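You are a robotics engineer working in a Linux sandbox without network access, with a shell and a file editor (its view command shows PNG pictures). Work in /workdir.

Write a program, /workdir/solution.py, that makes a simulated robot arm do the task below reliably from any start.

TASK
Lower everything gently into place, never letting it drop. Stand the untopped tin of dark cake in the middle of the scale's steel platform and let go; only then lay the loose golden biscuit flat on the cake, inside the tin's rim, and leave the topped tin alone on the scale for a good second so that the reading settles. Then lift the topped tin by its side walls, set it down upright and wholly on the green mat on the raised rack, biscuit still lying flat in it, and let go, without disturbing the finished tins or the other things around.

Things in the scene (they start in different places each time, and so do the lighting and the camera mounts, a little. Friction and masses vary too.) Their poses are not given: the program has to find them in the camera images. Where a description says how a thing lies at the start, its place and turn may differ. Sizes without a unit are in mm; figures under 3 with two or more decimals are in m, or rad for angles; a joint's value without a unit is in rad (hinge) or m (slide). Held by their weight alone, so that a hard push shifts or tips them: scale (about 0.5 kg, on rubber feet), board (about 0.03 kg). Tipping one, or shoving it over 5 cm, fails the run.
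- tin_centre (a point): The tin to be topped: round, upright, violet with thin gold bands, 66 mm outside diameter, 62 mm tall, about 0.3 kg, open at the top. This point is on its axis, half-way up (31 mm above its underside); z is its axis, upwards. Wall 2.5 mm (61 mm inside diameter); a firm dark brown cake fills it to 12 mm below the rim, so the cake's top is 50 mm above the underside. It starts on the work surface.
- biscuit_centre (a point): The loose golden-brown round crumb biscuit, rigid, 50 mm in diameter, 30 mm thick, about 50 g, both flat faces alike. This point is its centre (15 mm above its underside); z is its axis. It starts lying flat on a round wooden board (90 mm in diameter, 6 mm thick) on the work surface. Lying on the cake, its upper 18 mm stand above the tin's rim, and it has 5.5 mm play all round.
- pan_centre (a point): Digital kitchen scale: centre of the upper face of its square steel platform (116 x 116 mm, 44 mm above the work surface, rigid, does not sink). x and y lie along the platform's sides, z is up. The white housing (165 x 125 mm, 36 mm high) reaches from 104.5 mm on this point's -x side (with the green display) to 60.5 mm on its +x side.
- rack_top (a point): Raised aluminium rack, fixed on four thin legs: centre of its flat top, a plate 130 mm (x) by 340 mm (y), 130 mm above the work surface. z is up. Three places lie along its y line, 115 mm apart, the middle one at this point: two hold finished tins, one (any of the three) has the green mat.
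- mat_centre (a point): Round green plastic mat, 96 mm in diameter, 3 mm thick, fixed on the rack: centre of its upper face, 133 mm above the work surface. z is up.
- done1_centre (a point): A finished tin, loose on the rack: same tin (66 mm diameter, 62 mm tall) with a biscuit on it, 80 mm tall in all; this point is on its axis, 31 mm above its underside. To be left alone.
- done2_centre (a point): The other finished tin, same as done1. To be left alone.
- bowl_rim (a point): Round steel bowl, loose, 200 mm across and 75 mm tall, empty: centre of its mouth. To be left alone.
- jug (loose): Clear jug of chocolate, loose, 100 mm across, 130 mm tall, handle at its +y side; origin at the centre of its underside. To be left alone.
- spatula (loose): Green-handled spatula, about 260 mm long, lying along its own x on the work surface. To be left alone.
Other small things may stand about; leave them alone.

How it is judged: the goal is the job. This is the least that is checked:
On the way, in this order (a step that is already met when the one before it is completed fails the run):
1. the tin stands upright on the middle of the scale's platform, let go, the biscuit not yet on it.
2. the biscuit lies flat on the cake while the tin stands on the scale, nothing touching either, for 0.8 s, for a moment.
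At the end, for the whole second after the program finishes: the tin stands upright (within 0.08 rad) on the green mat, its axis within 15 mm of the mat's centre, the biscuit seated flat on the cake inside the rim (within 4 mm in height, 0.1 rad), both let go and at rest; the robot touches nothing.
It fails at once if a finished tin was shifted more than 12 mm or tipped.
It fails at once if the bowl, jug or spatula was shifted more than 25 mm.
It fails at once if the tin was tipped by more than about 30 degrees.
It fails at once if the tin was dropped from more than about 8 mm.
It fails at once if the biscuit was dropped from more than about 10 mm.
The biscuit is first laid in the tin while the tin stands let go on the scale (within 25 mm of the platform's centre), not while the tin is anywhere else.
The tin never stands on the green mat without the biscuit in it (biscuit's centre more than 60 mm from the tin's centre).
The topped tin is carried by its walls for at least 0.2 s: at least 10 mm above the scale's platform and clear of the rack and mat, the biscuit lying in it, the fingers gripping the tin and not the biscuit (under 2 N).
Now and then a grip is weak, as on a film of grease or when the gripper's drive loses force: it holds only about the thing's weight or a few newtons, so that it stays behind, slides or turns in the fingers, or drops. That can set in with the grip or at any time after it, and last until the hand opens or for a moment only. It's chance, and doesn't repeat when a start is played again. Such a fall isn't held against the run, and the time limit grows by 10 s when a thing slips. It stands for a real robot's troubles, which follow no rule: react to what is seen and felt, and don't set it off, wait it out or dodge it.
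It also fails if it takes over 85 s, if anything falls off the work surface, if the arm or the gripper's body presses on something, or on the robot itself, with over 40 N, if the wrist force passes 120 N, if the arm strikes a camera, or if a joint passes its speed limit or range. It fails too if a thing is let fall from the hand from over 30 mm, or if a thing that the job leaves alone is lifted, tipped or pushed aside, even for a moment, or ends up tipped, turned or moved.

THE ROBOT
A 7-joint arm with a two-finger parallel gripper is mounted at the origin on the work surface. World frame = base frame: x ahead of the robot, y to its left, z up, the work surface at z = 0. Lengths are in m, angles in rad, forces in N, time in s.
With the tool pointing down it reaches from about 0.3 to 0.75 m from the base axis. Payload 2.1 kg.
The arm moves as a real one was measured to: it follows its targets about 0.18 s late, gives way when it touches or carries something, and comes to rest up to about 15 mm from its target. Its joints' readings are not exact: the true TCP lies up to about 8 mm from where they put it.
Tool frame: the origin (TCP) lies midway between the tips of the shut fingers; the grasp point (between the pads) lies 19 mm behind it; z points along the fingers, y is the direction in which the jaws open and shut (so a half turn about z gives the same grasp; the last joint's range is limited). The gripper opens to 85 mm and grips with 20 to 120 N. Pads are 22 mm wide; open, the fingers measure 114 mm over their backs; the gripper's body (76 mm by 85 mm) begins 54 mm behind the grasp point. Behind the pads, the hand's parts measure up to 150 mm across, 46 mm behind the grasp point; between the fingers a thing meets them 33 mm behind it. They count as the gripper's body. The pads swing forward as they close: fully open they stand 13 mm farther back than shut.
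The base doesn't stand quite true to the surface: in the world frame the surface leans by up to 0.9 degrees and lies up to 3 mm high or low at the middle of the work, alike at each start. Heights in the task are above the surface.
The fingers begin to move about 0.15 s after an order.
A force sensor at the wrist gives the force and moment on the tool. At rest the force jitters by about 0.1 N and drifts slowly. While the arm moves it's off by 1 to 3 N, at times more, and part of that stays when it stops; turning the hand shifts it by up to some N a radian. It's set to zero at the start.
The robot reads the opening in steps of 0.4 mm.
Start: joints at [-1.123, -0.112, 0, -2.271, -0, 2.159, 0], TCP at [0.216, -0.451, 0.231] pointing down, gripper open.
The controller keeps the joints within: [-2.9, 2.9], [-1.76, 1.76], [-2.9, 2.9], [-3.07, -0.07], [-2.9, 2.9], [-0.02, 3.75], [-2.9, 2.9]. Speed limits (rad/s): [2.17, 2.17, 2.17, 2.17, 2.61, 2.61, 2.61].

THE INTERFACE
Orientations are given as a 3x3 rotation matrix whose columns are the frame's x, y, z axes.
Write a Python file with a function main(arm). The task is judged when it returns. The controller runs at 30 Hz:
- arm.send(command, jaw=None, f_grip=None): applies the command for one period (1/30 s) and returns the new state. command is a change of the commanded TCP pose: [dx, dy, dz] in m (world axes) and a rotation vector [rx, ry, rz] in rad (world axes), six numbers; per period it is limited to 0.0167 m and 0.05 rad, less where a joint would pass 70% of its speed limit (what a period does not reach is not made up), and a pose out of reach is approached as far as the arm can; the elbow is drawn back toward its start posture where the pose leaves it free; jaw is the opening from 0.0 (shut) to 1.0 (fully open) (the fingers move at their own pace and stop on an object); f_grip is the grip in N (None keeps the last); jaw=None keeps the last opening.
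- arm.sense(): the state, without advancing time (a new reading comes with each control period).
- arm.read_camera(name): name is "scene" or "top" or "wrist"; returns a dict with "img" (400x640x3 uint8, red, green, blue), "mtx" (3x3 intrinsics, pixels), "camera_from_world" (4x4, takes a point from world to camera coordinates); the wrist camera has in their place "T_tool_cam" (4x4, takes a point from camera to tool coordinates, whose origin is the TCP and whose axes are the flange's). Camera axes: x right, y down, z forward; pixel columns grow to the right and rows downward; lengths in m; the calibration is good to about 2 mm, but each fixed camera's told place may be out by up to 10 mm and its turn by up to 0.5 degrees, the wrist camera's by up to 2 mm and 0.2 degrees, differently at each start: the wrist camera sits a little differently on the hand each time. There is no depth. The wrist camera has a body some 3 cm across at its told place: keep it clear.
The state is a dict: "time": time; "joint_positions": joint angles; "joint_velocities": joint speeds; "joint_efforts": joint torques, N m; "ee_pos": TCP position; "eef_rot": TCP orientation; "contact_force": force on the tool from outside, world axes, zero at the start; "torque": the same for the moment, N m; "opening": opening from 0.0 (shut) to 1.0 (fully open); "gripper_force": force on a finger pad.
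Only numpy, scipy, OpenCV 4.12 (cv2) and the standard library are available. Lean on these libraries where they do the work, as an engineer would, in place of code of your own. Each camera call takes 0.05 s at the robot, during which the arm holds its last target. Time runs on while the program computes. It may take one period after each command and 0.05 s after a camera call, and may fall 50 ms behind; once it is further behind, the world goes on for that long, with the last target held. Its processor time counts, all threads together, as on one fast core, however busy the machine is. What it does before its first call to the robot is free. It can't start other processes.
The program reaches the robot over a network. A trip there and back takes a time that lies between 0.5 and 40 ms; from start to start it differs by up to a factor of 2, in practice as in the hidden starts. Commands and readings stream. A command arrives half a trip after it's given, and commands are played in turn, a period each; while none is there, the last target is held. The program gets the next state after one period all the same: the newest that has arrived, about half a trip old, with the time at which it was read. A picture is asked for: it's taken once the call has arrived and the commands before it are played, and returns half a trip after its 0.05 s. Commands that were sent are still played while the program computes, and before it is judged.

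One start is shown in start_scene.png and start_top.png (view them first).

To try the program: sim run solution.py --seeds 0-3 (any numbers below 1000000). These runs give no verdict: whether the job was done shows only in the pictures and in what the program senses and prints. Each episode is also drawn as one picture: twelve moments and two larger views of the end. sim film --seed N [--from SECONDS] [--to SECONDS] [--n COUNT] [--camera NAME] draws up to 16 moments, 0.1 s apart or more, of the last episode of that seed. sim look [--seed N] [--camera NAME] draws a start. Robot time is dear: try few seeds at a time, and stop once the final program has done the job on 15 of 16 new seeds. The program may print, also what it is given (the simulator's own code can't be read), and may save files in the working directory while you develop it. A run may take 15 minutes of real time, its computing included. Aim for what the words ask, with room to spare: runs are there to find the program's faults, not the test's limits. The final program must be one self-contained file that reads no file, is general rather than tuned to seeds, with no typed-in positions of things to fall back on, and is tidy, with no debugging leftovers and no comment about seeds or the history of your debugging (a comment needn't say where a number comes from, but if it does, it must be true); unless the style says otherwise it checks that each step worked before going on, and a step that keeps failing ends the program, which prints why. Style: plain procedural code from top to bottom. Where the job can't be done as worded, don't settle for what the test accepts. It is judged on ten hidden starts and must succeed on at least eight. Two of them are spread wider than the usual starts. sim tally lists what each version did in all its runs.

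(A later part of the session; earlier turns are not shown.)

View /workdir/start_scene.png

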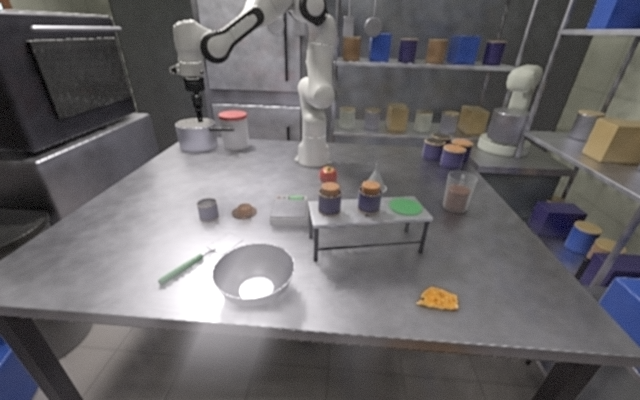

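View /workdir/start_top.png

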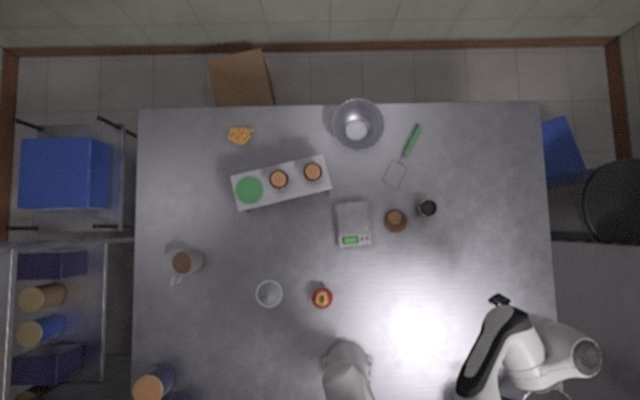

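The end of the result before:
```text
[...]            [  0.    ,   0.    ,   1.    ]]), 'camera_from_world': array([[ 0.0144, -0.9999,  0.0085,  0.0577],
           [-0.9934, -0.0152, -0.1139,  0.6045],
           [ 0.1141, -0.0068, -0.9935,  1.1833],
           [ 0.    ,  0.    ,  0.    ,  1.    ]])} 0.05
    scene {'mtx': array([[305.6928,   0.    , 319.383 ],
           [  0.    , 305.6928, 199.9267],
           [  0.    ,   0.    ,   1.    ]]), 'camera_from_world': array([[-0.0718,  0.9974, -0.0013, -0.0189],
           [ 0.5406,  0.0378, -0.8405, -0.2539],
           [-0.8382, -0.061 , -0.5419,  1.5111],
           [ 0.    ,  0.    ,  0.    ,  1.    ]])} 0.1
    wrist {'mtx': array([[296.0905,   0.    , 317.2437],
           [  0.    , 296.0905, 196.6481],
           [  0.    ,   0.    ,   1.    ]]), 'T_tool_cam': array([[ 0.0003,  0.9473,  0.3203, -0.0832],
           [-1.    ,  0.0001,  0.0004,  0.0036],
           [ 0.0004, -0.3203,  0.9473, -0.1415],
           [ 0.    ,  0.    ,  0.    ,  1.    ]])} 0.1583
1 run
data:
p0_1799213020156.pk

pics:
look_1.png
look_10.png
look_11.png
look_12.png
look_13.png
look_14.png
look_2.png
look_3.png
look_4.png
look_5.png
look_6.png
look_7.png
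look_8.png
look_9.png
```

```bash
cd /workdir; for s in $(seq 13 40); do sim look --seed $s --camera top >/dev/null; done; ls pics | wc -l; python3 -c "
import cv2,numpy as np
ims=[cv2.imread(f'pics/look_{i}.png') for i in range(15,43)]
ims=[i[80:380,120:560] for i in ims]
cv2.imwrite('m.png',np.vstack([np.hstack(ims[k:k+4]) for k in range(0,28,4)]))
a=cv2.imread('pics/look_1.png')[120:260,180:460];b=cv2.imread('pics/look_14.png')[120:260,190:470]
cv2.imwrite('z.png',cv2.resize(np.vstack([a,b]),None,fx=5,fy=5,interpolation=cv2.INTER_CUBIC))
"
```

View /workdir/m.png

View /workdir/z.png

```text
42
```

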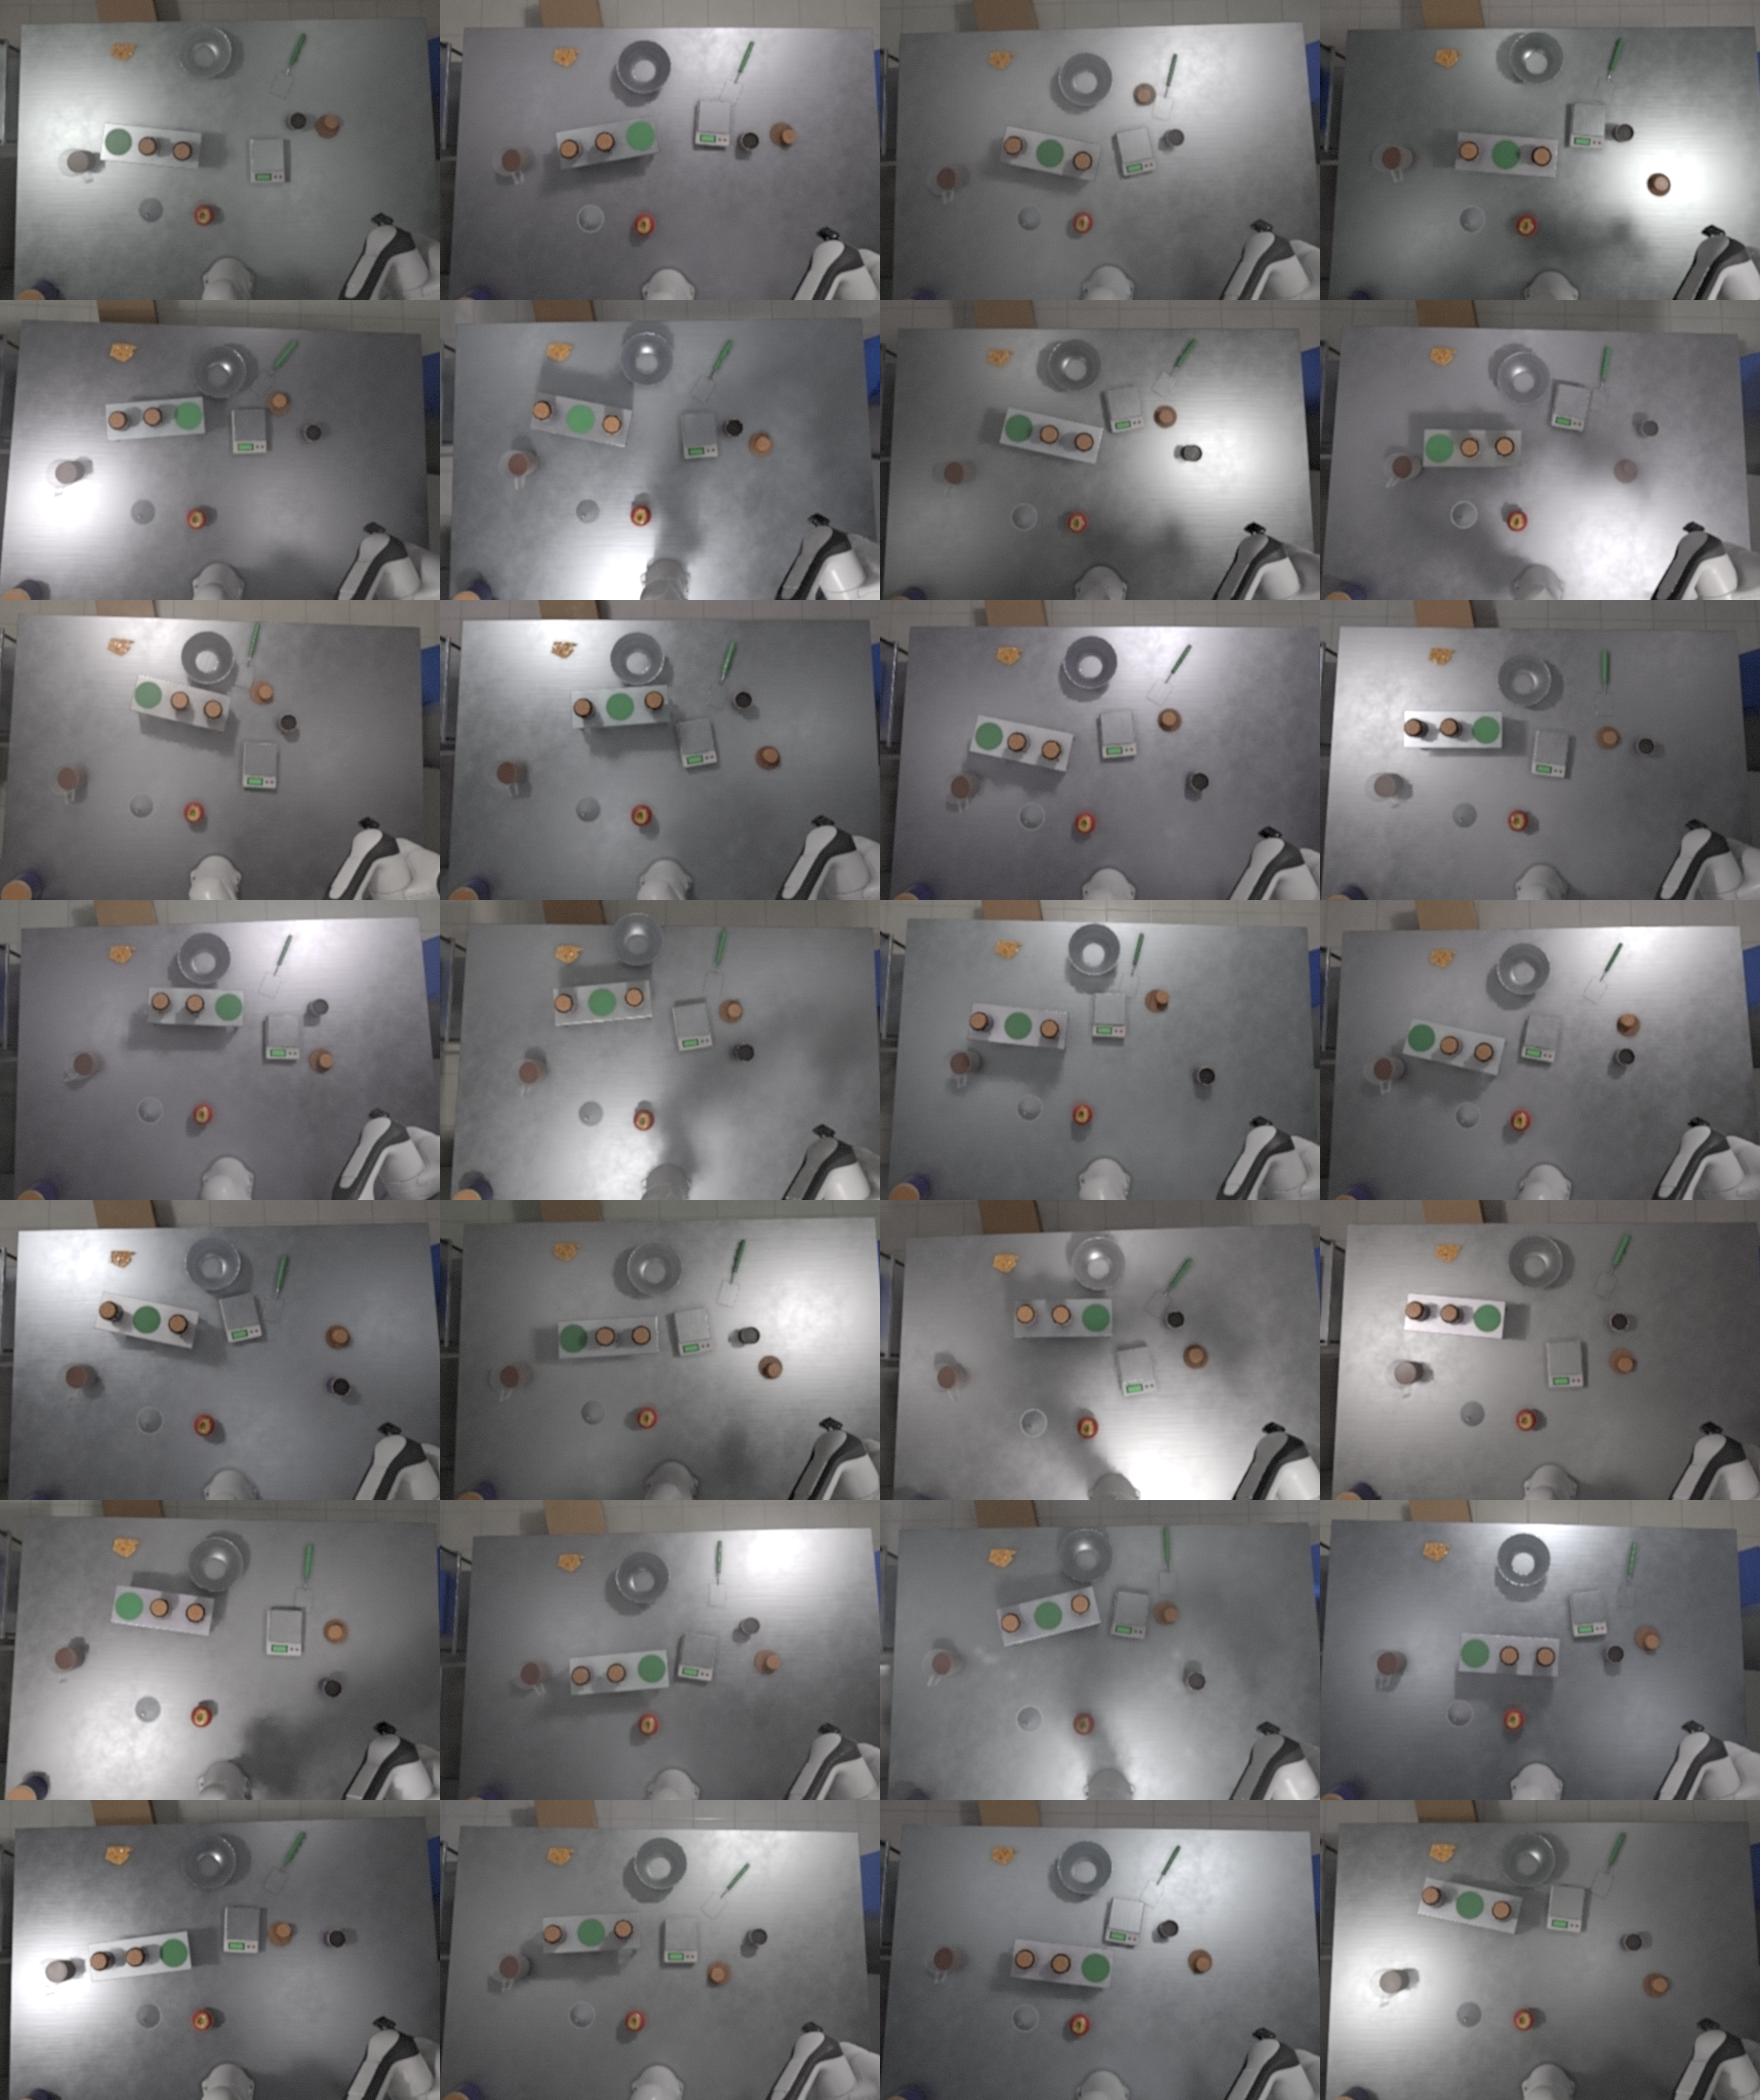

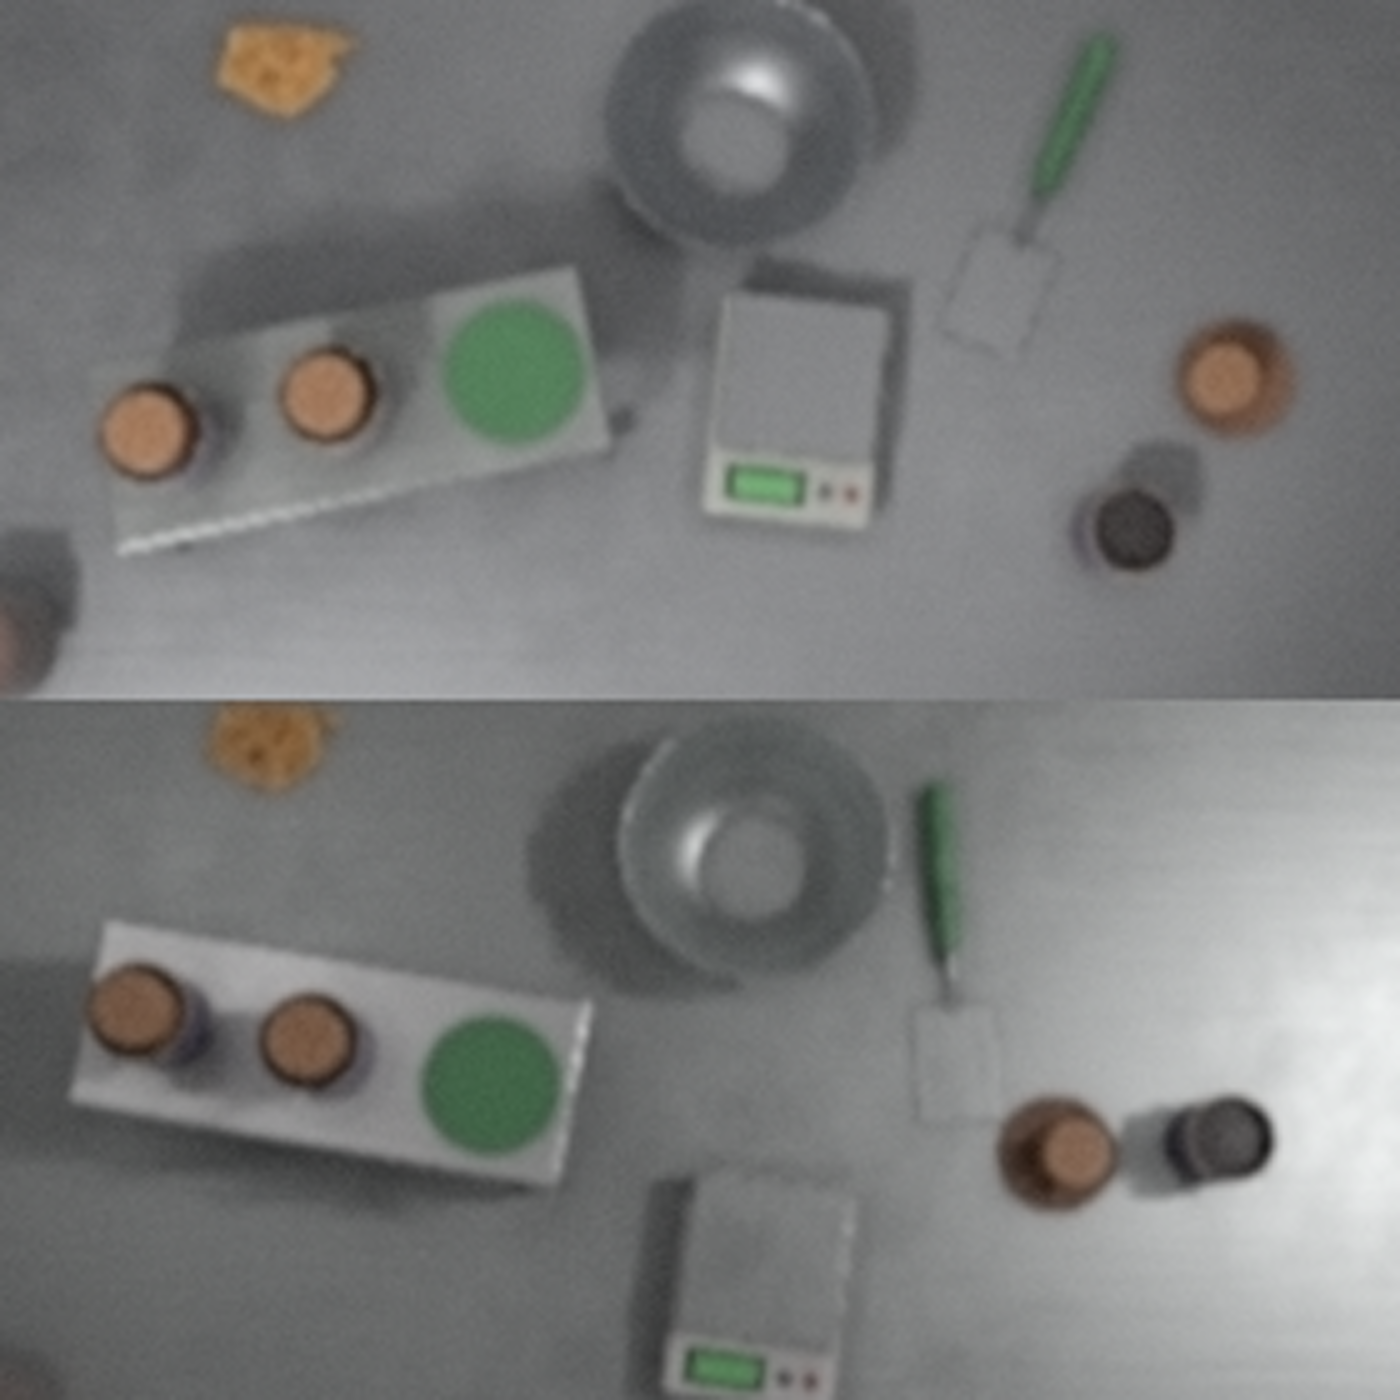

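```bash
cd /workdir; cat > dev/top.py <<'E'
import numpy as np, cv2
def plan_view(cam, z, centre, half, step):
    """Image resampled on the level plane at height z; rows run along x, columns along y."""
    origin=np.array([centre[0]-half[0],centre[1]-half[1],z])
    T=cam['camera_from_world']
    H=cam['mtx']@np.column_stack([T[:3,1]*step,T[:3,0]*step,T[:3,:3]@origin+T[:3,3]])
    size=(int(2*half[1]/step)+1,int(2*half[0]/step)+1)
    v=cv2.warpPerspective(cam['img'],H,size,flags=cv2.INTER_LINEAR|cv2.WARP_INVERSE_MAP,borderMode=cv2.BORDER_REPLICATE)
    return v.astype(np.float32),origin[:2]
def blobs(mask,origin,step):
    out=[]
    for c in cv2.findContours(mask.astype(np.uint8),cv2.RETR_EXTERNAL,cv2.CHAIN_APPROX_NONE)[0]:
        if len(c)<8: continue
        (u,v),(w,h),a=cv2.minAreaRect(c)
        out.append((origin+np.array([v,u])*step,(max(w,h)+1)*step,(min(w,h)+1)*step,cv2.contourArea(c)/max(w*h,1)))
    return out
if __name__=='__main__':
    import pickle,glob
    np.set_printoptions(precision=3,suppress=True)
    cam=pickle.load(open(glob.glob('data/p0*')[0],'rb'))['top']
    outs=[]
    for i in [1,2,3]+list(range(6,43)):
        cam['img']=cv2.imread(f'pics/look_{i}.png')[...,::-1].copy()
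        v,o=plan_view(cam,0.04,(0.5,0),(0.4,0.65),0.003)
        v=cv2.GaussianBlur(v,(0,0),0.8)
        v*=v.mean()/np.median(v.reshape(-1,3),0)
        s=v.sum(2)/3+10
        g=(v[...,1]-(v[...,0]+v[...,2])/2)/s; r=(v[...,0]-v[...,2])/s
        outs.append(np.clip(np.dstack([0*r,g*600,r*400]),0,255)[::-1,::-1])
        print(i,[(b[0],round(b[1],3),round(b[2],3),round(b[3],2)) for b in blobs(g>0.12,o,0.003)])
    cv2.imwrite('m.png',np.vstack([np.hstack(outs[k:k+5]) for k in range(0,40,5)]))
E
python3 dev/top.py | sed 's/array//g'
```

View /workdir/m.png

```text
1 [(([ 0.817, -0.196]), 0.128, 0.027, 0.81), (([0.616, 0.217]), 0.105, 0.105, 0.81), (([0.535, 0.032]), 0.061, 0.032, 0.79), (([0.227, 0.1  ]), 0.012, 0.009, 0.75)]
2 [(([ 0.851, -0.283]), 0.122, 0.028, 0.8), (([0.53 , 0.007]), 0.057, 0.03, 0.86), (([0.518, 0.318]), 0.096, 0.096, 0.81), (([0.244, 0.053]), 0.015, 0.012, 0.79)]
3 [(([ 0.835, -0.242]), 0.129, 0.027, 0.96), (([0.452, 0.01 ]), 0.057, 0.03, 0.91), (([0.475, 0.305]), 0.105, 0.102, 0.79), (([0.265, 0.085]), 0.021, 0.015, 0.77)]
6 [(([ 0.853, -0.216]), 0.114, 0.027, 0.81), (([0.528, 0.204]), 0.103, 0.101, 0.79), (([ 0.442, -0.065]), 0.057, 0.033, 0.82), (([0.221, 0.079]), 0.018, 0.015, 0.72)]
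7 [(([ 0.853, -0.171]), 0.099, 0.031, 0.82), (([0.558, 0.432]), 0.101, 0.098, 0.78), (([0.472, 0.029]), 0.06, 0.033, 0.8), (([0.25 , 0.085]), 0.021, 0.015, 0.81)]
8 [(([ 0.79 , -0.205]), 0.124, 0.027, 0.77), (([0.568, 0.153]), 0.106, 0.106, 0.77), (([ 0.425, -0.092]), 0.057, 0.03, 0.85)]
9 [(([ 0.841, -0.26 ]), 0.124, 0.028, 0.81), (([0.607, 0.151]), 0.099, 0.099, 0.8), (([ 0.482, -0.156]), 0.056, 0.031, 0.8), (([0.232, 0.069]), 0.015, 0.012, 0.71)]
10 [(([ 0.843, -0.281]), 0.128, 0.03, 0.82), (([ 0.521, -0.157]), 0.06, 0.03, 0.87), (([0.47 , 0.076]), 0.105, 0.102, 0.8), (([0.241, 0.08 ]), 0.016, 0.011, 0.67)]
11 [(([ 0.813, -0.236]), 0.13, 0.032, 0.79), (([0.504, 0.403]), 0.096, 0.093, 0.79), (([ 0.455, -0.131]), 0.057, 0.03, 0.84), (([0.226, 0.075]), 0.014, 0.009, 0.67)]
12 [(([ 0.831, -0.271]), 0.129, 0.027, 0.82), (([ 0.539, -0.041]), 0.057, 0.03, 0.79), (([0.562, 0.247]), 0.099, 0.099, 0.79)]
13 [(([ 0.728, -0.396]), 0.126, 0.027, 0.86), (([ 0.617, -0.224]), 0.057, 0.03, 0.9), (([0.403, 0.182]), 0.102, 0.099, 0.79)]
14 [(([ 0.775, -0.132]), 0.123, 0.025, 0.81), (([0.606, 0.198]), 0.102, 0.102, 0.78), (([0.401, 0.025]), 0.057, 0.03, 0.82), (([0.248, 0.073]), 0.018, 0.009, 0.75)]
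15 [(([ 0.859, -0.276]), 0.095, 0.023, 0.78), (([0.511, 0.372]), 0.073, 0.073, 0.75), (([ 0.394, -0.151]), 0.054, 0.027, 0.82)]
16 [(([ 0.842, -0.315]), 0.116, 0.017, 0.72), (([ 0.533, -0.167]), 0.057, 0.03, 0.86), (([0.539, 0.078]), 0.108, 0.108, 0.77), (([0.221, 0.062]), 0.018, 0.012, 0.77)]
17 [(([0.473, 0.187]), 0.099, 0.096, 0.78), (([ 0.425, -0.118]), 0.054, 0.03, 0.79)]
18 [(([ 0.848, -0.276]), 0.115, 0.027, 0.82), (([ 0.521, -0.146]), 0.057, 0.03, 0.78), (([0.47 , 0.128]), 0.102, 0.102, 0.79), (([0.22 , 0.055]), 0.015, 0.009, 0.94)]
19 [(([ 0.851, -0.237]), 0.127, 0.028, 0.82), (([0.612, 0.124]), 0.105, 0.102, 0.78), (([ 0.5  , -0.086]), 0.057, 0.03, 0.86)]
20 [(([ 0.846, -0.225]), 0.128, 0.027, 0.79), (([0.597, 0.298]), 0.106, 0.106, 0.77), (([ 0.485, -0.125]), 0.057, 0.03, 0.84), (([0.251, 0.075]), 0.012, 0.012, 0.89)]
21 [(([ 0.855, -0.311]), 0.118, 0.025, 0.77), (([ 0.581, -0.076]), 0.054, 0.03, 0.78), (([0.564, 0.304]), 0.099, 0.096, 0.79)]
22 [(([ 0.816, -0.236]), 0.123, 0.027, 0.83), (([ 0.595, -0.079]), 0.054, 0.033, 0.81), (([0.49, 0.37]), 0.105, 0.105, 0.79), (([0.235, 0.087]), 0.019, 0.012, 0.71)]
23 [(([ 0.878, -0.113]), 0.048, 0.019, 0.73), (([0.686, 0.272]), 0.09, 0.09, 0.77), (([ 0.378, -0.121]), 0.054, 0.03, 0.91)]
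24 [(([ 0.837, -0.249]), 0.129, 0.03, 0.8), (([0.645, 0.155]), 0.103, 0.101, 0.8), (([ 0.457, -0.119]), 0.057, 0.033, 0.8), (([0.253, 0.072]), 0.015, 0.011, 0.74)]
25 [(([ 0.834, -0.296]), 0.092, 0.012, 0.5), (([0.532, 0.409]), 0.099, 0.099, 0.78), (([ 0.487, -0.045]), 0.06, 0.033, 0.85), (([0.226, 0.061]), 0.021, 0.015, 0.79)]
26 [(([ 0.802, -0.234]), 0.123, 0.03, 0.81), (([0.557, 0.205]), 0.099, 0.096, 0.81), (([ 0.419, -0.008]), 0.057, 0.03, 0.81)]
27 [(([ 0.646, -0.023]), 0.099, 0.099, 0.79), (([ 0.481, -0.205]), 0.06, 0.033, 0.83), (([0.256, 0.069]), 0.015, 0.012, 0.88)]
28 [(([ 0.86 , -0.216]), 0.085, 0.025, 0.8), (([0.659, 0.222]), 0.102, 0.102, 0.79), (([ 0.516, -0.104]), 0.058, 0.029, 0.79)]
29 [(([ 0.857, -0.131]), 0.09, 0.016, 0.7), (([ 0.56, -0.01]), 0.054, 0.03, 0.85), (([0.573, 0.305]), 0.096, 0.096, 0.78), (([0.258, 0.069]), 0.016, 0.011, 0.58)]
30 [(([ 0.832, -0.263]), 0.078, 0.009, 0.45), (([0.526, 0.438]), 0.099, 0.096, 0.79), (([0.478, 0.031]), 0.057, 0.033, 0.84), (([0.235, 0.075]), 0.02, 0.015, 0.73)]
31 [(([ 0.787, -0.222]), 0.127, 0.029, 0.81), (([0.595, 0.276]), 0.098, 0.098, 0.79), (([ 0.547, -0.065]), 0.057, 0.033, 0.82), (([0.22 , 0.062]), 0.015, 0.012, 0.75)]
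32 [(([ 0.846, -0.285]), 0.114, 0.02, 0.71), (([ 0.497, -0.106]), 0.058, 0.032, 0.8), (([0.524, 0.322]), 0.099, 0.096, 0.79), (([0.245, 0.053]), 0.018, 0.011, 0.72)]
33 [(([ 0.781, -0.295]), 0.126, 0.025, 0.79), (([0.606, 0.023]), 0.102, 0.102, 0.79), (([ 0.353, -0.119]), 0.057, 0.03, 0.86), (([0.212, 0.051]), 0.02, 0.016, 0.71)]
34 [(([ 0.856, -0.29 ]), 0.108, 0.03, 0.81), (([0.602, 0.2  ]), 0.096, 0.094, 0.8), (([ 0.379, -0.071]), 0.057, 0.027, 0.89), (([0.238, 0.056]), 0.015, 0.012, 0.71)]
35 [(([ 0.826, -0.321]), 0.131, 0.03, 0.81), (([0.644, 0.342]), 0.102, 0.102, 0.79), (([ 0.496, -0.209]), 0.057, 0.027, 0.91), (([0.25 , 0.072]), 0.015, 0.012, 0.79)]
36 [(([ 0.41 , -0.103]), 0.054, 0.03, 0.8), (([0.421, 0.037]), 0.099, 0.099, 0.78)]
37 [(([ 0.864, -0.242]), 0.072, 0.021, 0.86), (([0.61 , 0.198]), 0.099, 0.096, 0.81), (([ 0.564, -0.079]), 0.054, 0.03, 0.82)]
38 [(([ 0.838, -0.337]), 0.119, 0.023, 0.78), (([ 0.567, -0.16 ]), 0.054, 0.03, 0.8), (([0.474, 0.241]), 0.098, 0.098, 0.79)]
39 [(([ 0.863, -0.264]), 0.096, 0.026, 0.77), (([ 0.504, -0.053]), 0.057, 0.03, 0.86), (([0.475, 0.173]), 0.102, 0.099, 0.78), (([0.235, 0.07 ]), 0.011, 0.011, 0.75)]
40 [(([ 0.76 , -0.278]), 0.05, 0.009, 0.37), (([0.547, 0.259]), 0.099, 0.099, 0.79), (([ 0.466, -0.051]), 0.054, 0.027, 0.94)]
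41 [(([ 0.844, -0.267]), 0.073, 0.011, 0.51), (([ 0.793, -0.237]), 0.018, 0.005, 0.29), (([ 0.539, -0.057]), 0.054, 0.03, 0.87), (([0.424, 0.022]), 0.099, 0.099, 0.81), (([0.221, 0.079]), 0.018, 0.009, 0.95)]
42 [(([ 0.859, -0.273]), 0.095, 0.024, 0.78), (([0.649, 0.266]), 0.098, 0.098, 0.79), (([ 0.585, -0.065]), 0.057, 0.03, 0.8)]
[ WARN:0@0.571] global loadsave.cpp:1063 imwrite_ Unsupported depth image for selected encoder is fallbacked to CV_8U.
```

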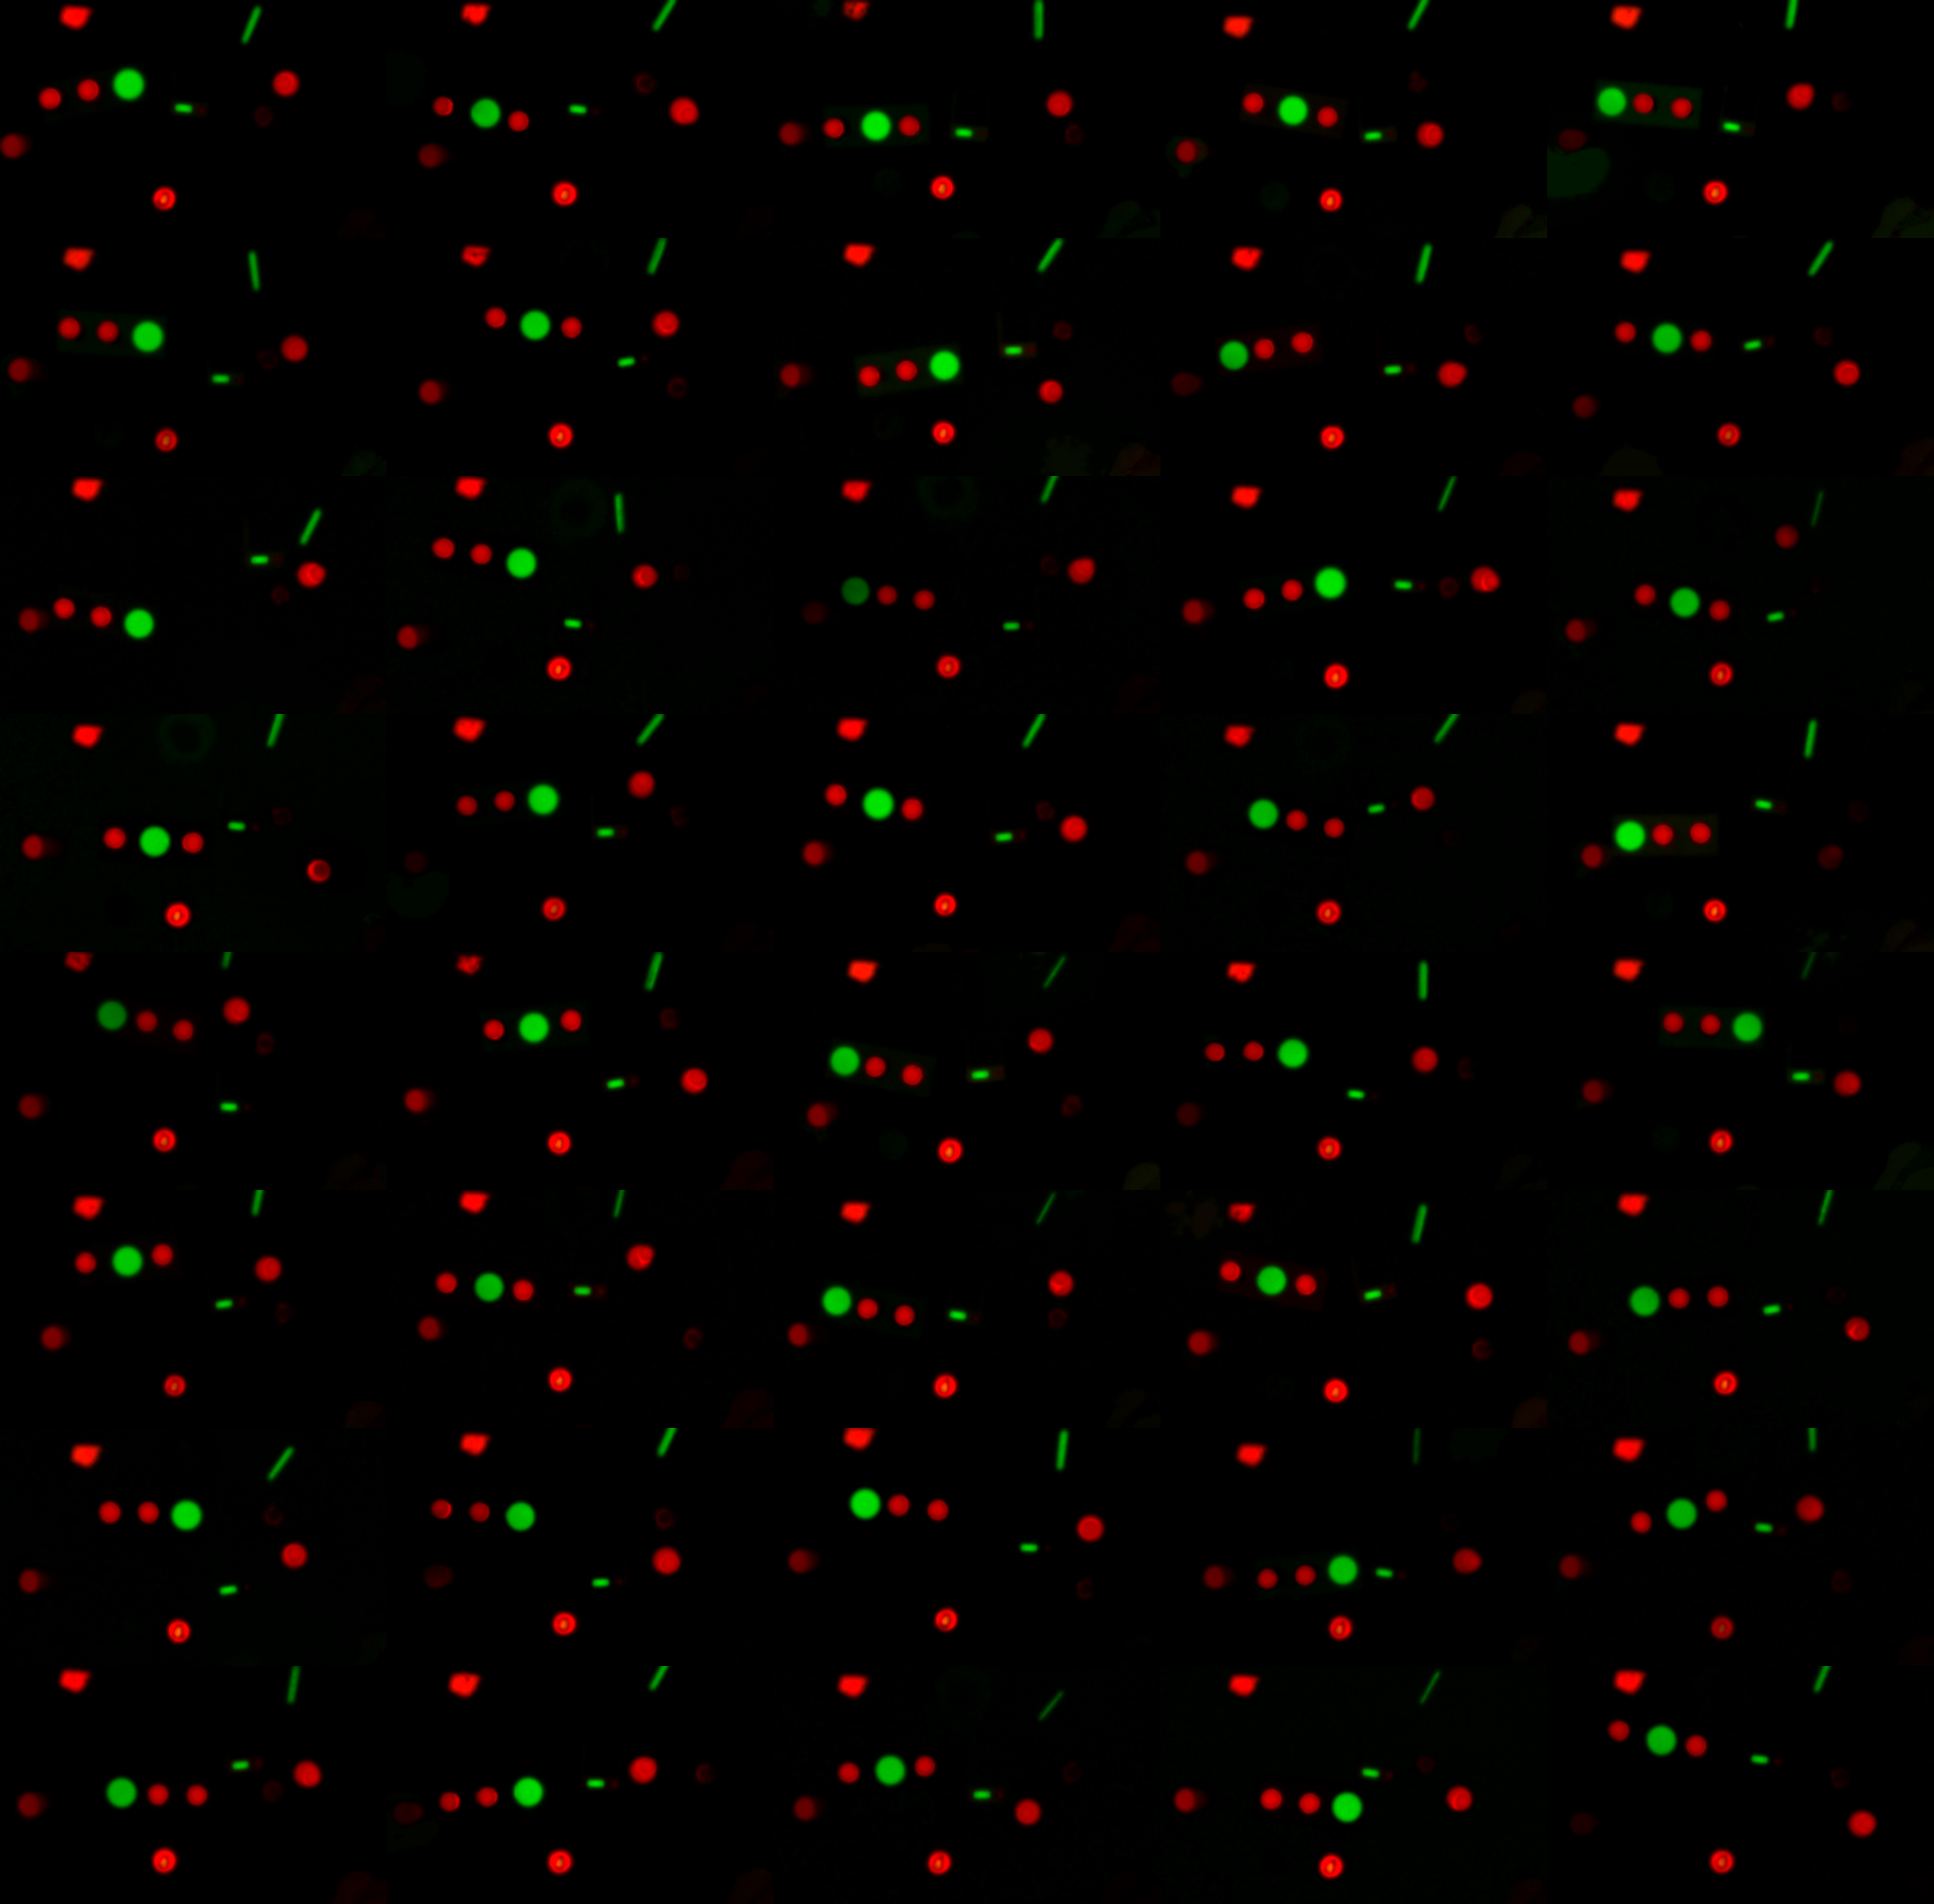

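```bash
cd /workdir; cat > dev/top.py <<'E'
import numpy as np, cv2
from scipy import ndimage
def plan_view(cam, z, centre, half, step):
    origin=np.array([centre[0]-half[0],centre[1]-half[1],z])
    T=cam['camera_from_world']
    H=cam['mtx']@np.column_stack([T[:3,1]*step,T[:3,0]*step,T[:3,:3]@origin+T[:3,3]])
    size=(int(2*half[1]/step)+1,int(2*half[0]/step)+1)
    v=cv2.warpPerspective(cam['img'],H,size,flags=cv2.INTER_LINEAR|cv2.WARP_INVERSE_MAP,borderMode=cv2.BORDER_REPLICATE)
    return v.astype(np.float32),origin[:2]
def colours(v):
    m=np.median(v[::4,::4].reshape(-1,3),0)
    v=v*(m.mean()/m)
    r,g,b=cv2.split(v); grey=(r+g+b)/3+10
    return grey,(g-np.maximum(r,b))/grey,(r-b)/grey,(g-b)/grey
def blobs(f,floor,origin,step):
    sm=cv2.GaussianBlur(f,(0,0),2.0)
    peaks=np.argwhere((sm==cv2.dilate(sm,np.ones((15,15))))&(sm>floor))
    taken=np.zeros(f.shape,bool); out=[]
    for i,j in sorted(peaks,key=lambda p:-sm[p[0],p[1]]):
        if taken[i,j] or f[i,j]<=0.5*sm[i,j]: continue
        lab=cv2.connectedComponents((f>0.5*sm[i,j]).astype(np.uint8))[1]
        m=lab==lab[i,j]
        if (taken&m).any(): continue
        taken|=m
        p=np.argwhere(m)*step
        if len(p)<10: continue
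        w,ax=np.linalg.eigh(np.cov(p.T))
        out.append(dict(xy=origin+p.mean(0),size=4*np.sqrt(np.abs(w)),axis=ax[:,1],mask=m,peak=sm[i,j]))
    return out
def relevel(cam,xy,z0,z1):
    T=cam['camera_from_world']; eye=-T[:3,:3].T@T[:3,3]
    return eye[:2]+(xy-eye[:2])*(eye[2]-z1)/(eye[2]-z0)
def survey(cam):
    st=0.003
    v,o=plan_view(cam,0.04,(0.45,0),(0.4,0.7),st)
    grey,green,warm,yellow=colours(cv2.GaussianBlur(v,(0,0),0.8))
    G=blobs(green,0.04,o,st); W=blobs(warm,0.06,o,st)
    mis=lambda b,s:np.abs(np.log(b['size']/s)).sum()
    mat=sorted(G,key=lambda b:mis(b,0.103)); disp=sorted(G,key=lambda b:mis(b,np.array([0.023,0.053])))
    for b in W: b['hue']=yellow[b['mask']].mean()/warm[b['mask']].mean()
    inreach=lambda p:0.28<np.hypot(*p)<0.82
    cost=lambda b:mis(b,0.088)+3*abs(b['hue']-0.38)
    board=sorted([b for b in W if inreach(b['xy'])],key=cost)
    L=np.log(grey)
    inner=cv2.GaussianBlur(L,(0,0),3.5)
    sm=cv2.GaussianBlur(L,(0,0),1.5)
    ring=np.stack([np.roll(sm,(int(round(15*np.cos(a))),int(round(15*np.sin(a)))),(0,1)) for a in np.arange(12)*np.pi/6])
    dark=np.sort(ring,0)[2]-inner-1.5*cv2.GaussianBlur(np.maximum(warm-0.1,0)+np.maximum(green,0),(0,0),5)
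    pk=np.argwhere((dark==cv2.dilate(dark,np.ones((21,21))))&(dark>0.05))
    tins=sorted([(dark[i,j],o+np.array([i,j])*st) for i,j in pk if inreach(o+np.array([i,j])*st)],key=lambda t:-t[0])
    return mat,disp,board,tins,cost,mis,W
if __name__=='__main__':
    import pickle,glob,time
    np.set_printoptions(precision=3,suppress=True)
    cam=pickle.load(open(glob.glob('data/p0*')[0],'rb'))['top']
    for i in [1,2,3]+list(range(6,43)):
        cam['img']=cv2.imread(f'pics/look_{i}.png')[...,::-1].copy()
        t=time.time();mat,disp,board,tins,cost,mis,W=survey(cam)
        print(i,'%.2f'%(time.time()-t),'M',mat[0]['size'],'D',disp[0]['size'],'%.2f'%(disp[0]['axis'][0]/disp[0]['axis'][1]),'B',*[f"{b['xy']} {b['size']} h{b['hue']:.2f} c{cost(b):.2f}|" for b in board[:2]],'T',*[f'{s:.2f}{p}' for s,p in tins[:2]])
E
python3 dev/top.py | sed 's/array//g'
```

```text
1 0.03 M [0.1 0.1] D [0.028 0.057] 0.10 B [ 0.618 -0.312] [0.079 0.08 ] h0.37 c0.24| [0.568 0.481] [0.066 0.069] h0.39 c0.54| T 0.91[ 0.215 -0.535] 0.76[ 0.056 -0.535]
2 0.02 M [0.093 0.094] D [0.028 0.058] 0.12 B [ 0.524 -0.35 ] [0.082 0.09 ] h0.40 c0.15| [0.541 0.459] [0.061 0.064] h0.38 c0.68| T 0.64[ 0.053 -0.58 ] 0.64[ 0.233 -0.601]
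3 0.02 M [0.094 0.096] D [0.028 0.057] 0.08 B [ 0.549 -0.312] [0.078 0.08 ] h0.43 c0.38| [0.268 0.082] [0.072 0.074] h0.33 c0.54| T 0.62[ 0.242 -0.538] 0.61[ 0.056 -0.493]
6 0.02 M [0.095 0.095] D [0.025 0.059] -1.65 B [ 0.446 -0.259] [0.076 0.081] h0.45 c0.43| [0.39  0.562] [0.066 0.072] h0.32 c0.65| T 0.79[ 0.05 -0.52] 0.74[ 0.227 -0.559]
7 0.02 M [0.093 0.093] D [0.027 0.056] 0.15 B [ 0.577 -0.203] [0.075 0.086] h0.44 c0.37| [0.43  0.567] [0.068 0.093] h0.44 c0.50| T 0.93[ 0.248 -0.538] 0.65[ 0.095 -0.514]
8 0.02 M [0.099 0.099] D [0.028 0.057] 0.03 B [ 0.527 -0.341] [0.08  0.083] h0.42 c0.28| [0.456 0.584] [0.073 0.077] h0.29 c0.60| T 0.61[ 0.203 -0.565] 0.54[ 0.05  -0.553]
9 0.02 M [0.093 0.095] D [0.026 0.058] -0.17 B [ 0.611 -0.289] [0.076 0.08 ] h0.38 c0.24| [0.598 0.028] [0.063 0.066] h0.39 c0.64| T 0.70[ 0.209 -0.574] 0.49[ 0.398 -0.316]
10 0.02 M [0.097 0.097] D [0.027 0.054] -0.07 B [ 0.383 -0.283] [0.07  0.074] h0.40 c0.48| [0.437 0.591] [0.067 0.075] h0.28 c0.74| T 0.85[ 0.05  -0.514] 0.71[ 0.17  -0.622]
11 0.02 M [0.092 0.092] D [0.027 0.055] -0.08 B [ 0.442 -0.331] [0.076 0.089] h0.39 c0.17| [0.547 0.172] [0.066 0.069] h0.40 c0.59| T 0.80[ 0.206 -0.565] 0.72[ 0.05 -0.55]
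12 0.02 M [0.095 0.096] D [0.026 0.055] -0.18 B [ 0.445 -0.359] [0.078 0.081] h0.39 c0.23| [0.583 0.387] [0.062 0.064] h0.41 c0.76| T 0.81[ 0.251 -0.604] 0.63[ 0.053 -0.565]
13 0.02 M [0.094 0.095] D [0.028 0.056] -0.05 B [ 0.568 -0.397] [0.075 0.085] h0.39 c0.23| [0.426 0.31 ] [0.064 0.066] h0.42 c0.71| T 0.91[ 0.05  -0.514] 0.76[ 0.197 -0.643]
14 0.02 M [0.095 0.095] D [0.027 0.057] 0.14 B [ 0.562 -0.218] [0.07  0.074] h0.35 c0.48| [0.656 0.459] [0.064 0.069] h0.37 c0.58| T 0.76[ 0.23  -0.574] 0.60[ 0.572 -0.334]
15 0.02 M [0.088 0.088] D [0.026 0.054] -0.03 B [ 0.582 -0.388] [0.075 0.086] h0.34 c0.29| [0.483 0.143] [0.061 0.064] h0.35 c0.79| T 0.67[ 0.059 -0.535] 0.57[ 0.248 -0.568]
16 0.02 M [0.098 0.099] D [0.028 0.057] 0.08 B [ 0.55  -0.443] [0.074 0.086] h0.41 c0.30| [ 0.525 -0.318] [0.064 0.069] h0.36 c0.61| T 0.90[ 0.2   -0.577] 0.79[ 0.053 -0.586]
17 0.02 M [0.093 0.094] D [0.027 0.055] -0.24 B [ 0.694 -0.155] [0.067 0.068] h0.37 c0.54| [0.5   0.321] [0.062 0.065] h0.40 c0.72| T 0.62[ 0.05  -0.538] 0.60[ 0.227 -0.556]
18 0.02 M [0.096 0.097] D [0.027 0.057] 0.08 B [0.481 0.264] [0.066 0.067] h0.38 c0.56| [0.466 0.002] [0.065 0.069] h0.37 c0.56| T 0.73[ 0.05  -0.589] 0.59[ 0.212 -0.604]
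19 0.02 M [0.096 0.096] D [0.028 0.056] -0.05 B [ 0.663 -0.208] [0.075 0.08 ] h0.40 c0.33| [0.591 0.38 ] [0.06  0.064] h0.39 c0.73| T 0.55[ 0.221 -0.535] 0.41[ 0.56  -0.328]
20 0.02 M [0.097 0.098] D [0.027 0.055] -0.12 B [ 0.514 -0.36 ] [0.079 0.082] h0.40 c0.23| [0.627 0.44 ] [0.065 0.068] h0.40 c0.65| T 0.87[ 0.254 -0.562] 0.78[ 0.05  -0.517]
21 0.02 M [0.092 0.093] D [0.027 0.055] -0.17 B [ 0.615 -0.231] [0.073 0.075] h0.38 c0.35| [0.542 0.192] [0.063 0.064] h0.40 c0.70| T 1.16[ 0.218 -0.541] 0.64[ 0.476 -0.304]
22 0.02 M [0.098 0.099] D [0.027 0.054] 0.19 B [ 0.42  -0.303] [0.065 0.082] h0.29 c0.65| [0.421 0.499] [0.069 0.074] h0.27 c0.73| T 0.75[ 0.05  -0.502] 0.61[ 0.221 -0.535]
23 0.02 M [0.094 0.096] D [0.028 0.057] 0.06 B [ 0.702 -0.147] [0.079 0.08 ] h0.39 c0.24| [0.266 0.097] [0.073 0.073] h0.30 c0.59| T 0.77[ 0.239 -0.514] 0.45[ 0.587 -0.241]
24 0.02 M [0.095 0.096] D [0.028 0.057] -0.20 B [ 0.466 -0.385] [0.078 0.081] h0.38 c0.21| [0.669 0.029] [0.065 0.066] h0.42 c0.70| T 0.65[ 0.059 -0.532] 0.57[ 0.674 -0.295]
25 0.02 M [0.094 0.095] D [0.027 0.057] -0.08 B [ 0.601 -0.248] [0.075 0.077] h0.43 c0.45| [0.349 0.5  ] [0.071 0.076] h0.30 c0.59| T 0.94[ 0.203 -0.583] 0.77[ 0.053 -0.574]
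26 0.02 M [0.091 0.094] D [0.027 0.055] 0.13 B [ 0.537 -0.241] [0.077 0.078] h0.39 c0.30| [0.565 0.336] [0.06  0.065] h0.40 c0.76| T 0.77[ 0.062 -0.523] 0.62[0.554 0.431]
27 0.02 M [0.095 0.095] D [0.023 0.046] -1.97 B [ 0.457 -0.361] [0.073 0.082] h0.42 c0.37| [0.43  0.494] [0.07  0.074] h0.28 c0.70| T 0.59[ 0.068 -0.499] 0.32[ 0.272 -0.544]
28 0.02 M [0.097 0.098] D [0.026 0.055] -0.16 B [ 0.634 -0.253] [0.078 0.082] h0.40 c0.24| [0.681 0.103] [0.065 0.068] h0.42 c0.67| T 0.64[ 0.215 -0.571] 0.63[ 0.05 -0.55]
29 0.02 M [0.092 0.092] D [0.022 0.047] -3.95 B [ 0.674 -0.203] [0.072 0.083] h0.37 c0.29| [0.586 0.449] [0.064 0.065] h0.38 c0.62| T 0.68[ 0.242 -0.55 ] 0.63[ 0.056 -0.529]
30 0.02 M [0.092 0.093] D [0.029 0.057] 0.18 B [ 0.584 -0.316] [0.074 0.075] h0.40 c0.41| [0.5   0.334] [0.063 0.066] h0.43 c0.78| T 0.72[ 0.065 -0.511] 0.66[ 0.242 -0.544]
31 0.02 M [0.092 0.095] D [0.027 0.056] -0.24 B [ 0.541 -0.423] [0.079 0.083] h0.41 c0.27| [0.385 0.517] [0.076 0.076] h0.27 c0.62| T 0.79[ 0.218 -0.583] 0.75[ 0.05  -0.592]
32 0.02 M [0.094 0.095] D [0.027 0.058] -0.18 B [ 0.431 -0.393] [0.069 0.073] h0.38 c0.43| [0.54  0.075] [0.065 0.067] h0.41 c0.67| T 0.74[ 0.236 -0.601] 0.58[ 0.536 -0.283]
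33 0.02 M [0.094 0.096] D [0.027 0.059] -0.17 B [ 0.471 -0.34 ] [0.078 0.081] h0.41 c0.30| [0.615 0.151] [0.065 0.067] h0.43 c0.71| T 0.96[ 0.221 -0.601] 0.91[ 0.05 -0.58]
34 0.02 M [0.091 0.092] D [0.027 0.056] -0.05 B [ 0.451 -0.292] [0.081 0.087] h0.39 c0.12| [0.627 0.464] [0.06  0.066] h0.38 c0.68| T 0.82[ 0.221 -0.598] 0.56[ 0.059 -0.583]
35 0.02 M [0.095 0.096] D [0.028 0.058] 0.04 B [ 0.562 -0.416] [0.083 0.085] h0.40 c0.15| [0.64  0.229] [0.066 0.068] h0.41 c0.63| T 1.04[ 0.221 -0.574] 0.76[ 0.05  -0.553]
36 0.02 M [0.093 0.094] D [0.028 0.056] 0.15 B [ 0.452 -0.381] [0.074 0.087] h0.36 c0.24| [0.392 0.29 ] [0.061 0.062] h0.39 c0.76| T 0.62[ 0.05  -0.556] 0.50[ 0.221 -0.583]
37 0.02 M [0.095 0.095] D [0.027 0.056] 0.12 B [ 0.627 -0.235] [0.078 0.082] h0.37 c0.21| [0.655 0.081] [0.066 0.066] h0.40 c0.63| T 0.69[ 0.221 -0.586] 0.54[ 0.05  -0.574]
38 0.02 M [0.095 0.097] D [0.027 0.054] -0.13 B [ 0.535 -0.385] [0.079 0.086] h0.38 c0.14| [ 0.464 -0.013] [0.064 0.065] h0.39 c0.65| T 0.60[ 0.224 -0.526] 0.44[ 0.053 -0.523]
39 0.02 M [0.093 0.095] D [0.026 0.057] 0.01 B [ 0.55  -0.214] [0.081 0.087] h0.42 c0.21| [0.443 0.437] [0.061 0.065] h0.38 c0.68| T 0.71[ 0.242 -0.574] 0.70[0.41  0.536]
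40 0.02 M [0.094 0.095] D [0.028 0.056] -0.00 B [ 0.407 -0.206] [0.079 0.08 ] h0.36 c0.26| [0.54  0.397] [0.064 0.066] h0.38 c0.62| T 0.66[ 0.065 -0.496] 0.46[ 0.224 -0.526]
41 0.02 M [0.095 0.096] D [0.027 0.056] 0.15 B [ 0.452 -0.356] [0.076 0.078] h0.39 c0.31| [0.451 0.277] [0.066 0.067] h0.40 c0.63| T 0.81[ 0.056 -0.565] 0.72[ 0.2   -0.565]
42 0.02 M [0.094 0.096] D [0.027 0.058] 0.11 B [ 0.369 -0.411] [0.078 0.084] h0.36 c0.22| [0.631 0.148] [0.066 0.067] h0.40 c0.61| T 0.56[ 0.236 -0.58 ] 0.54[ 0.053 -0.577]
```

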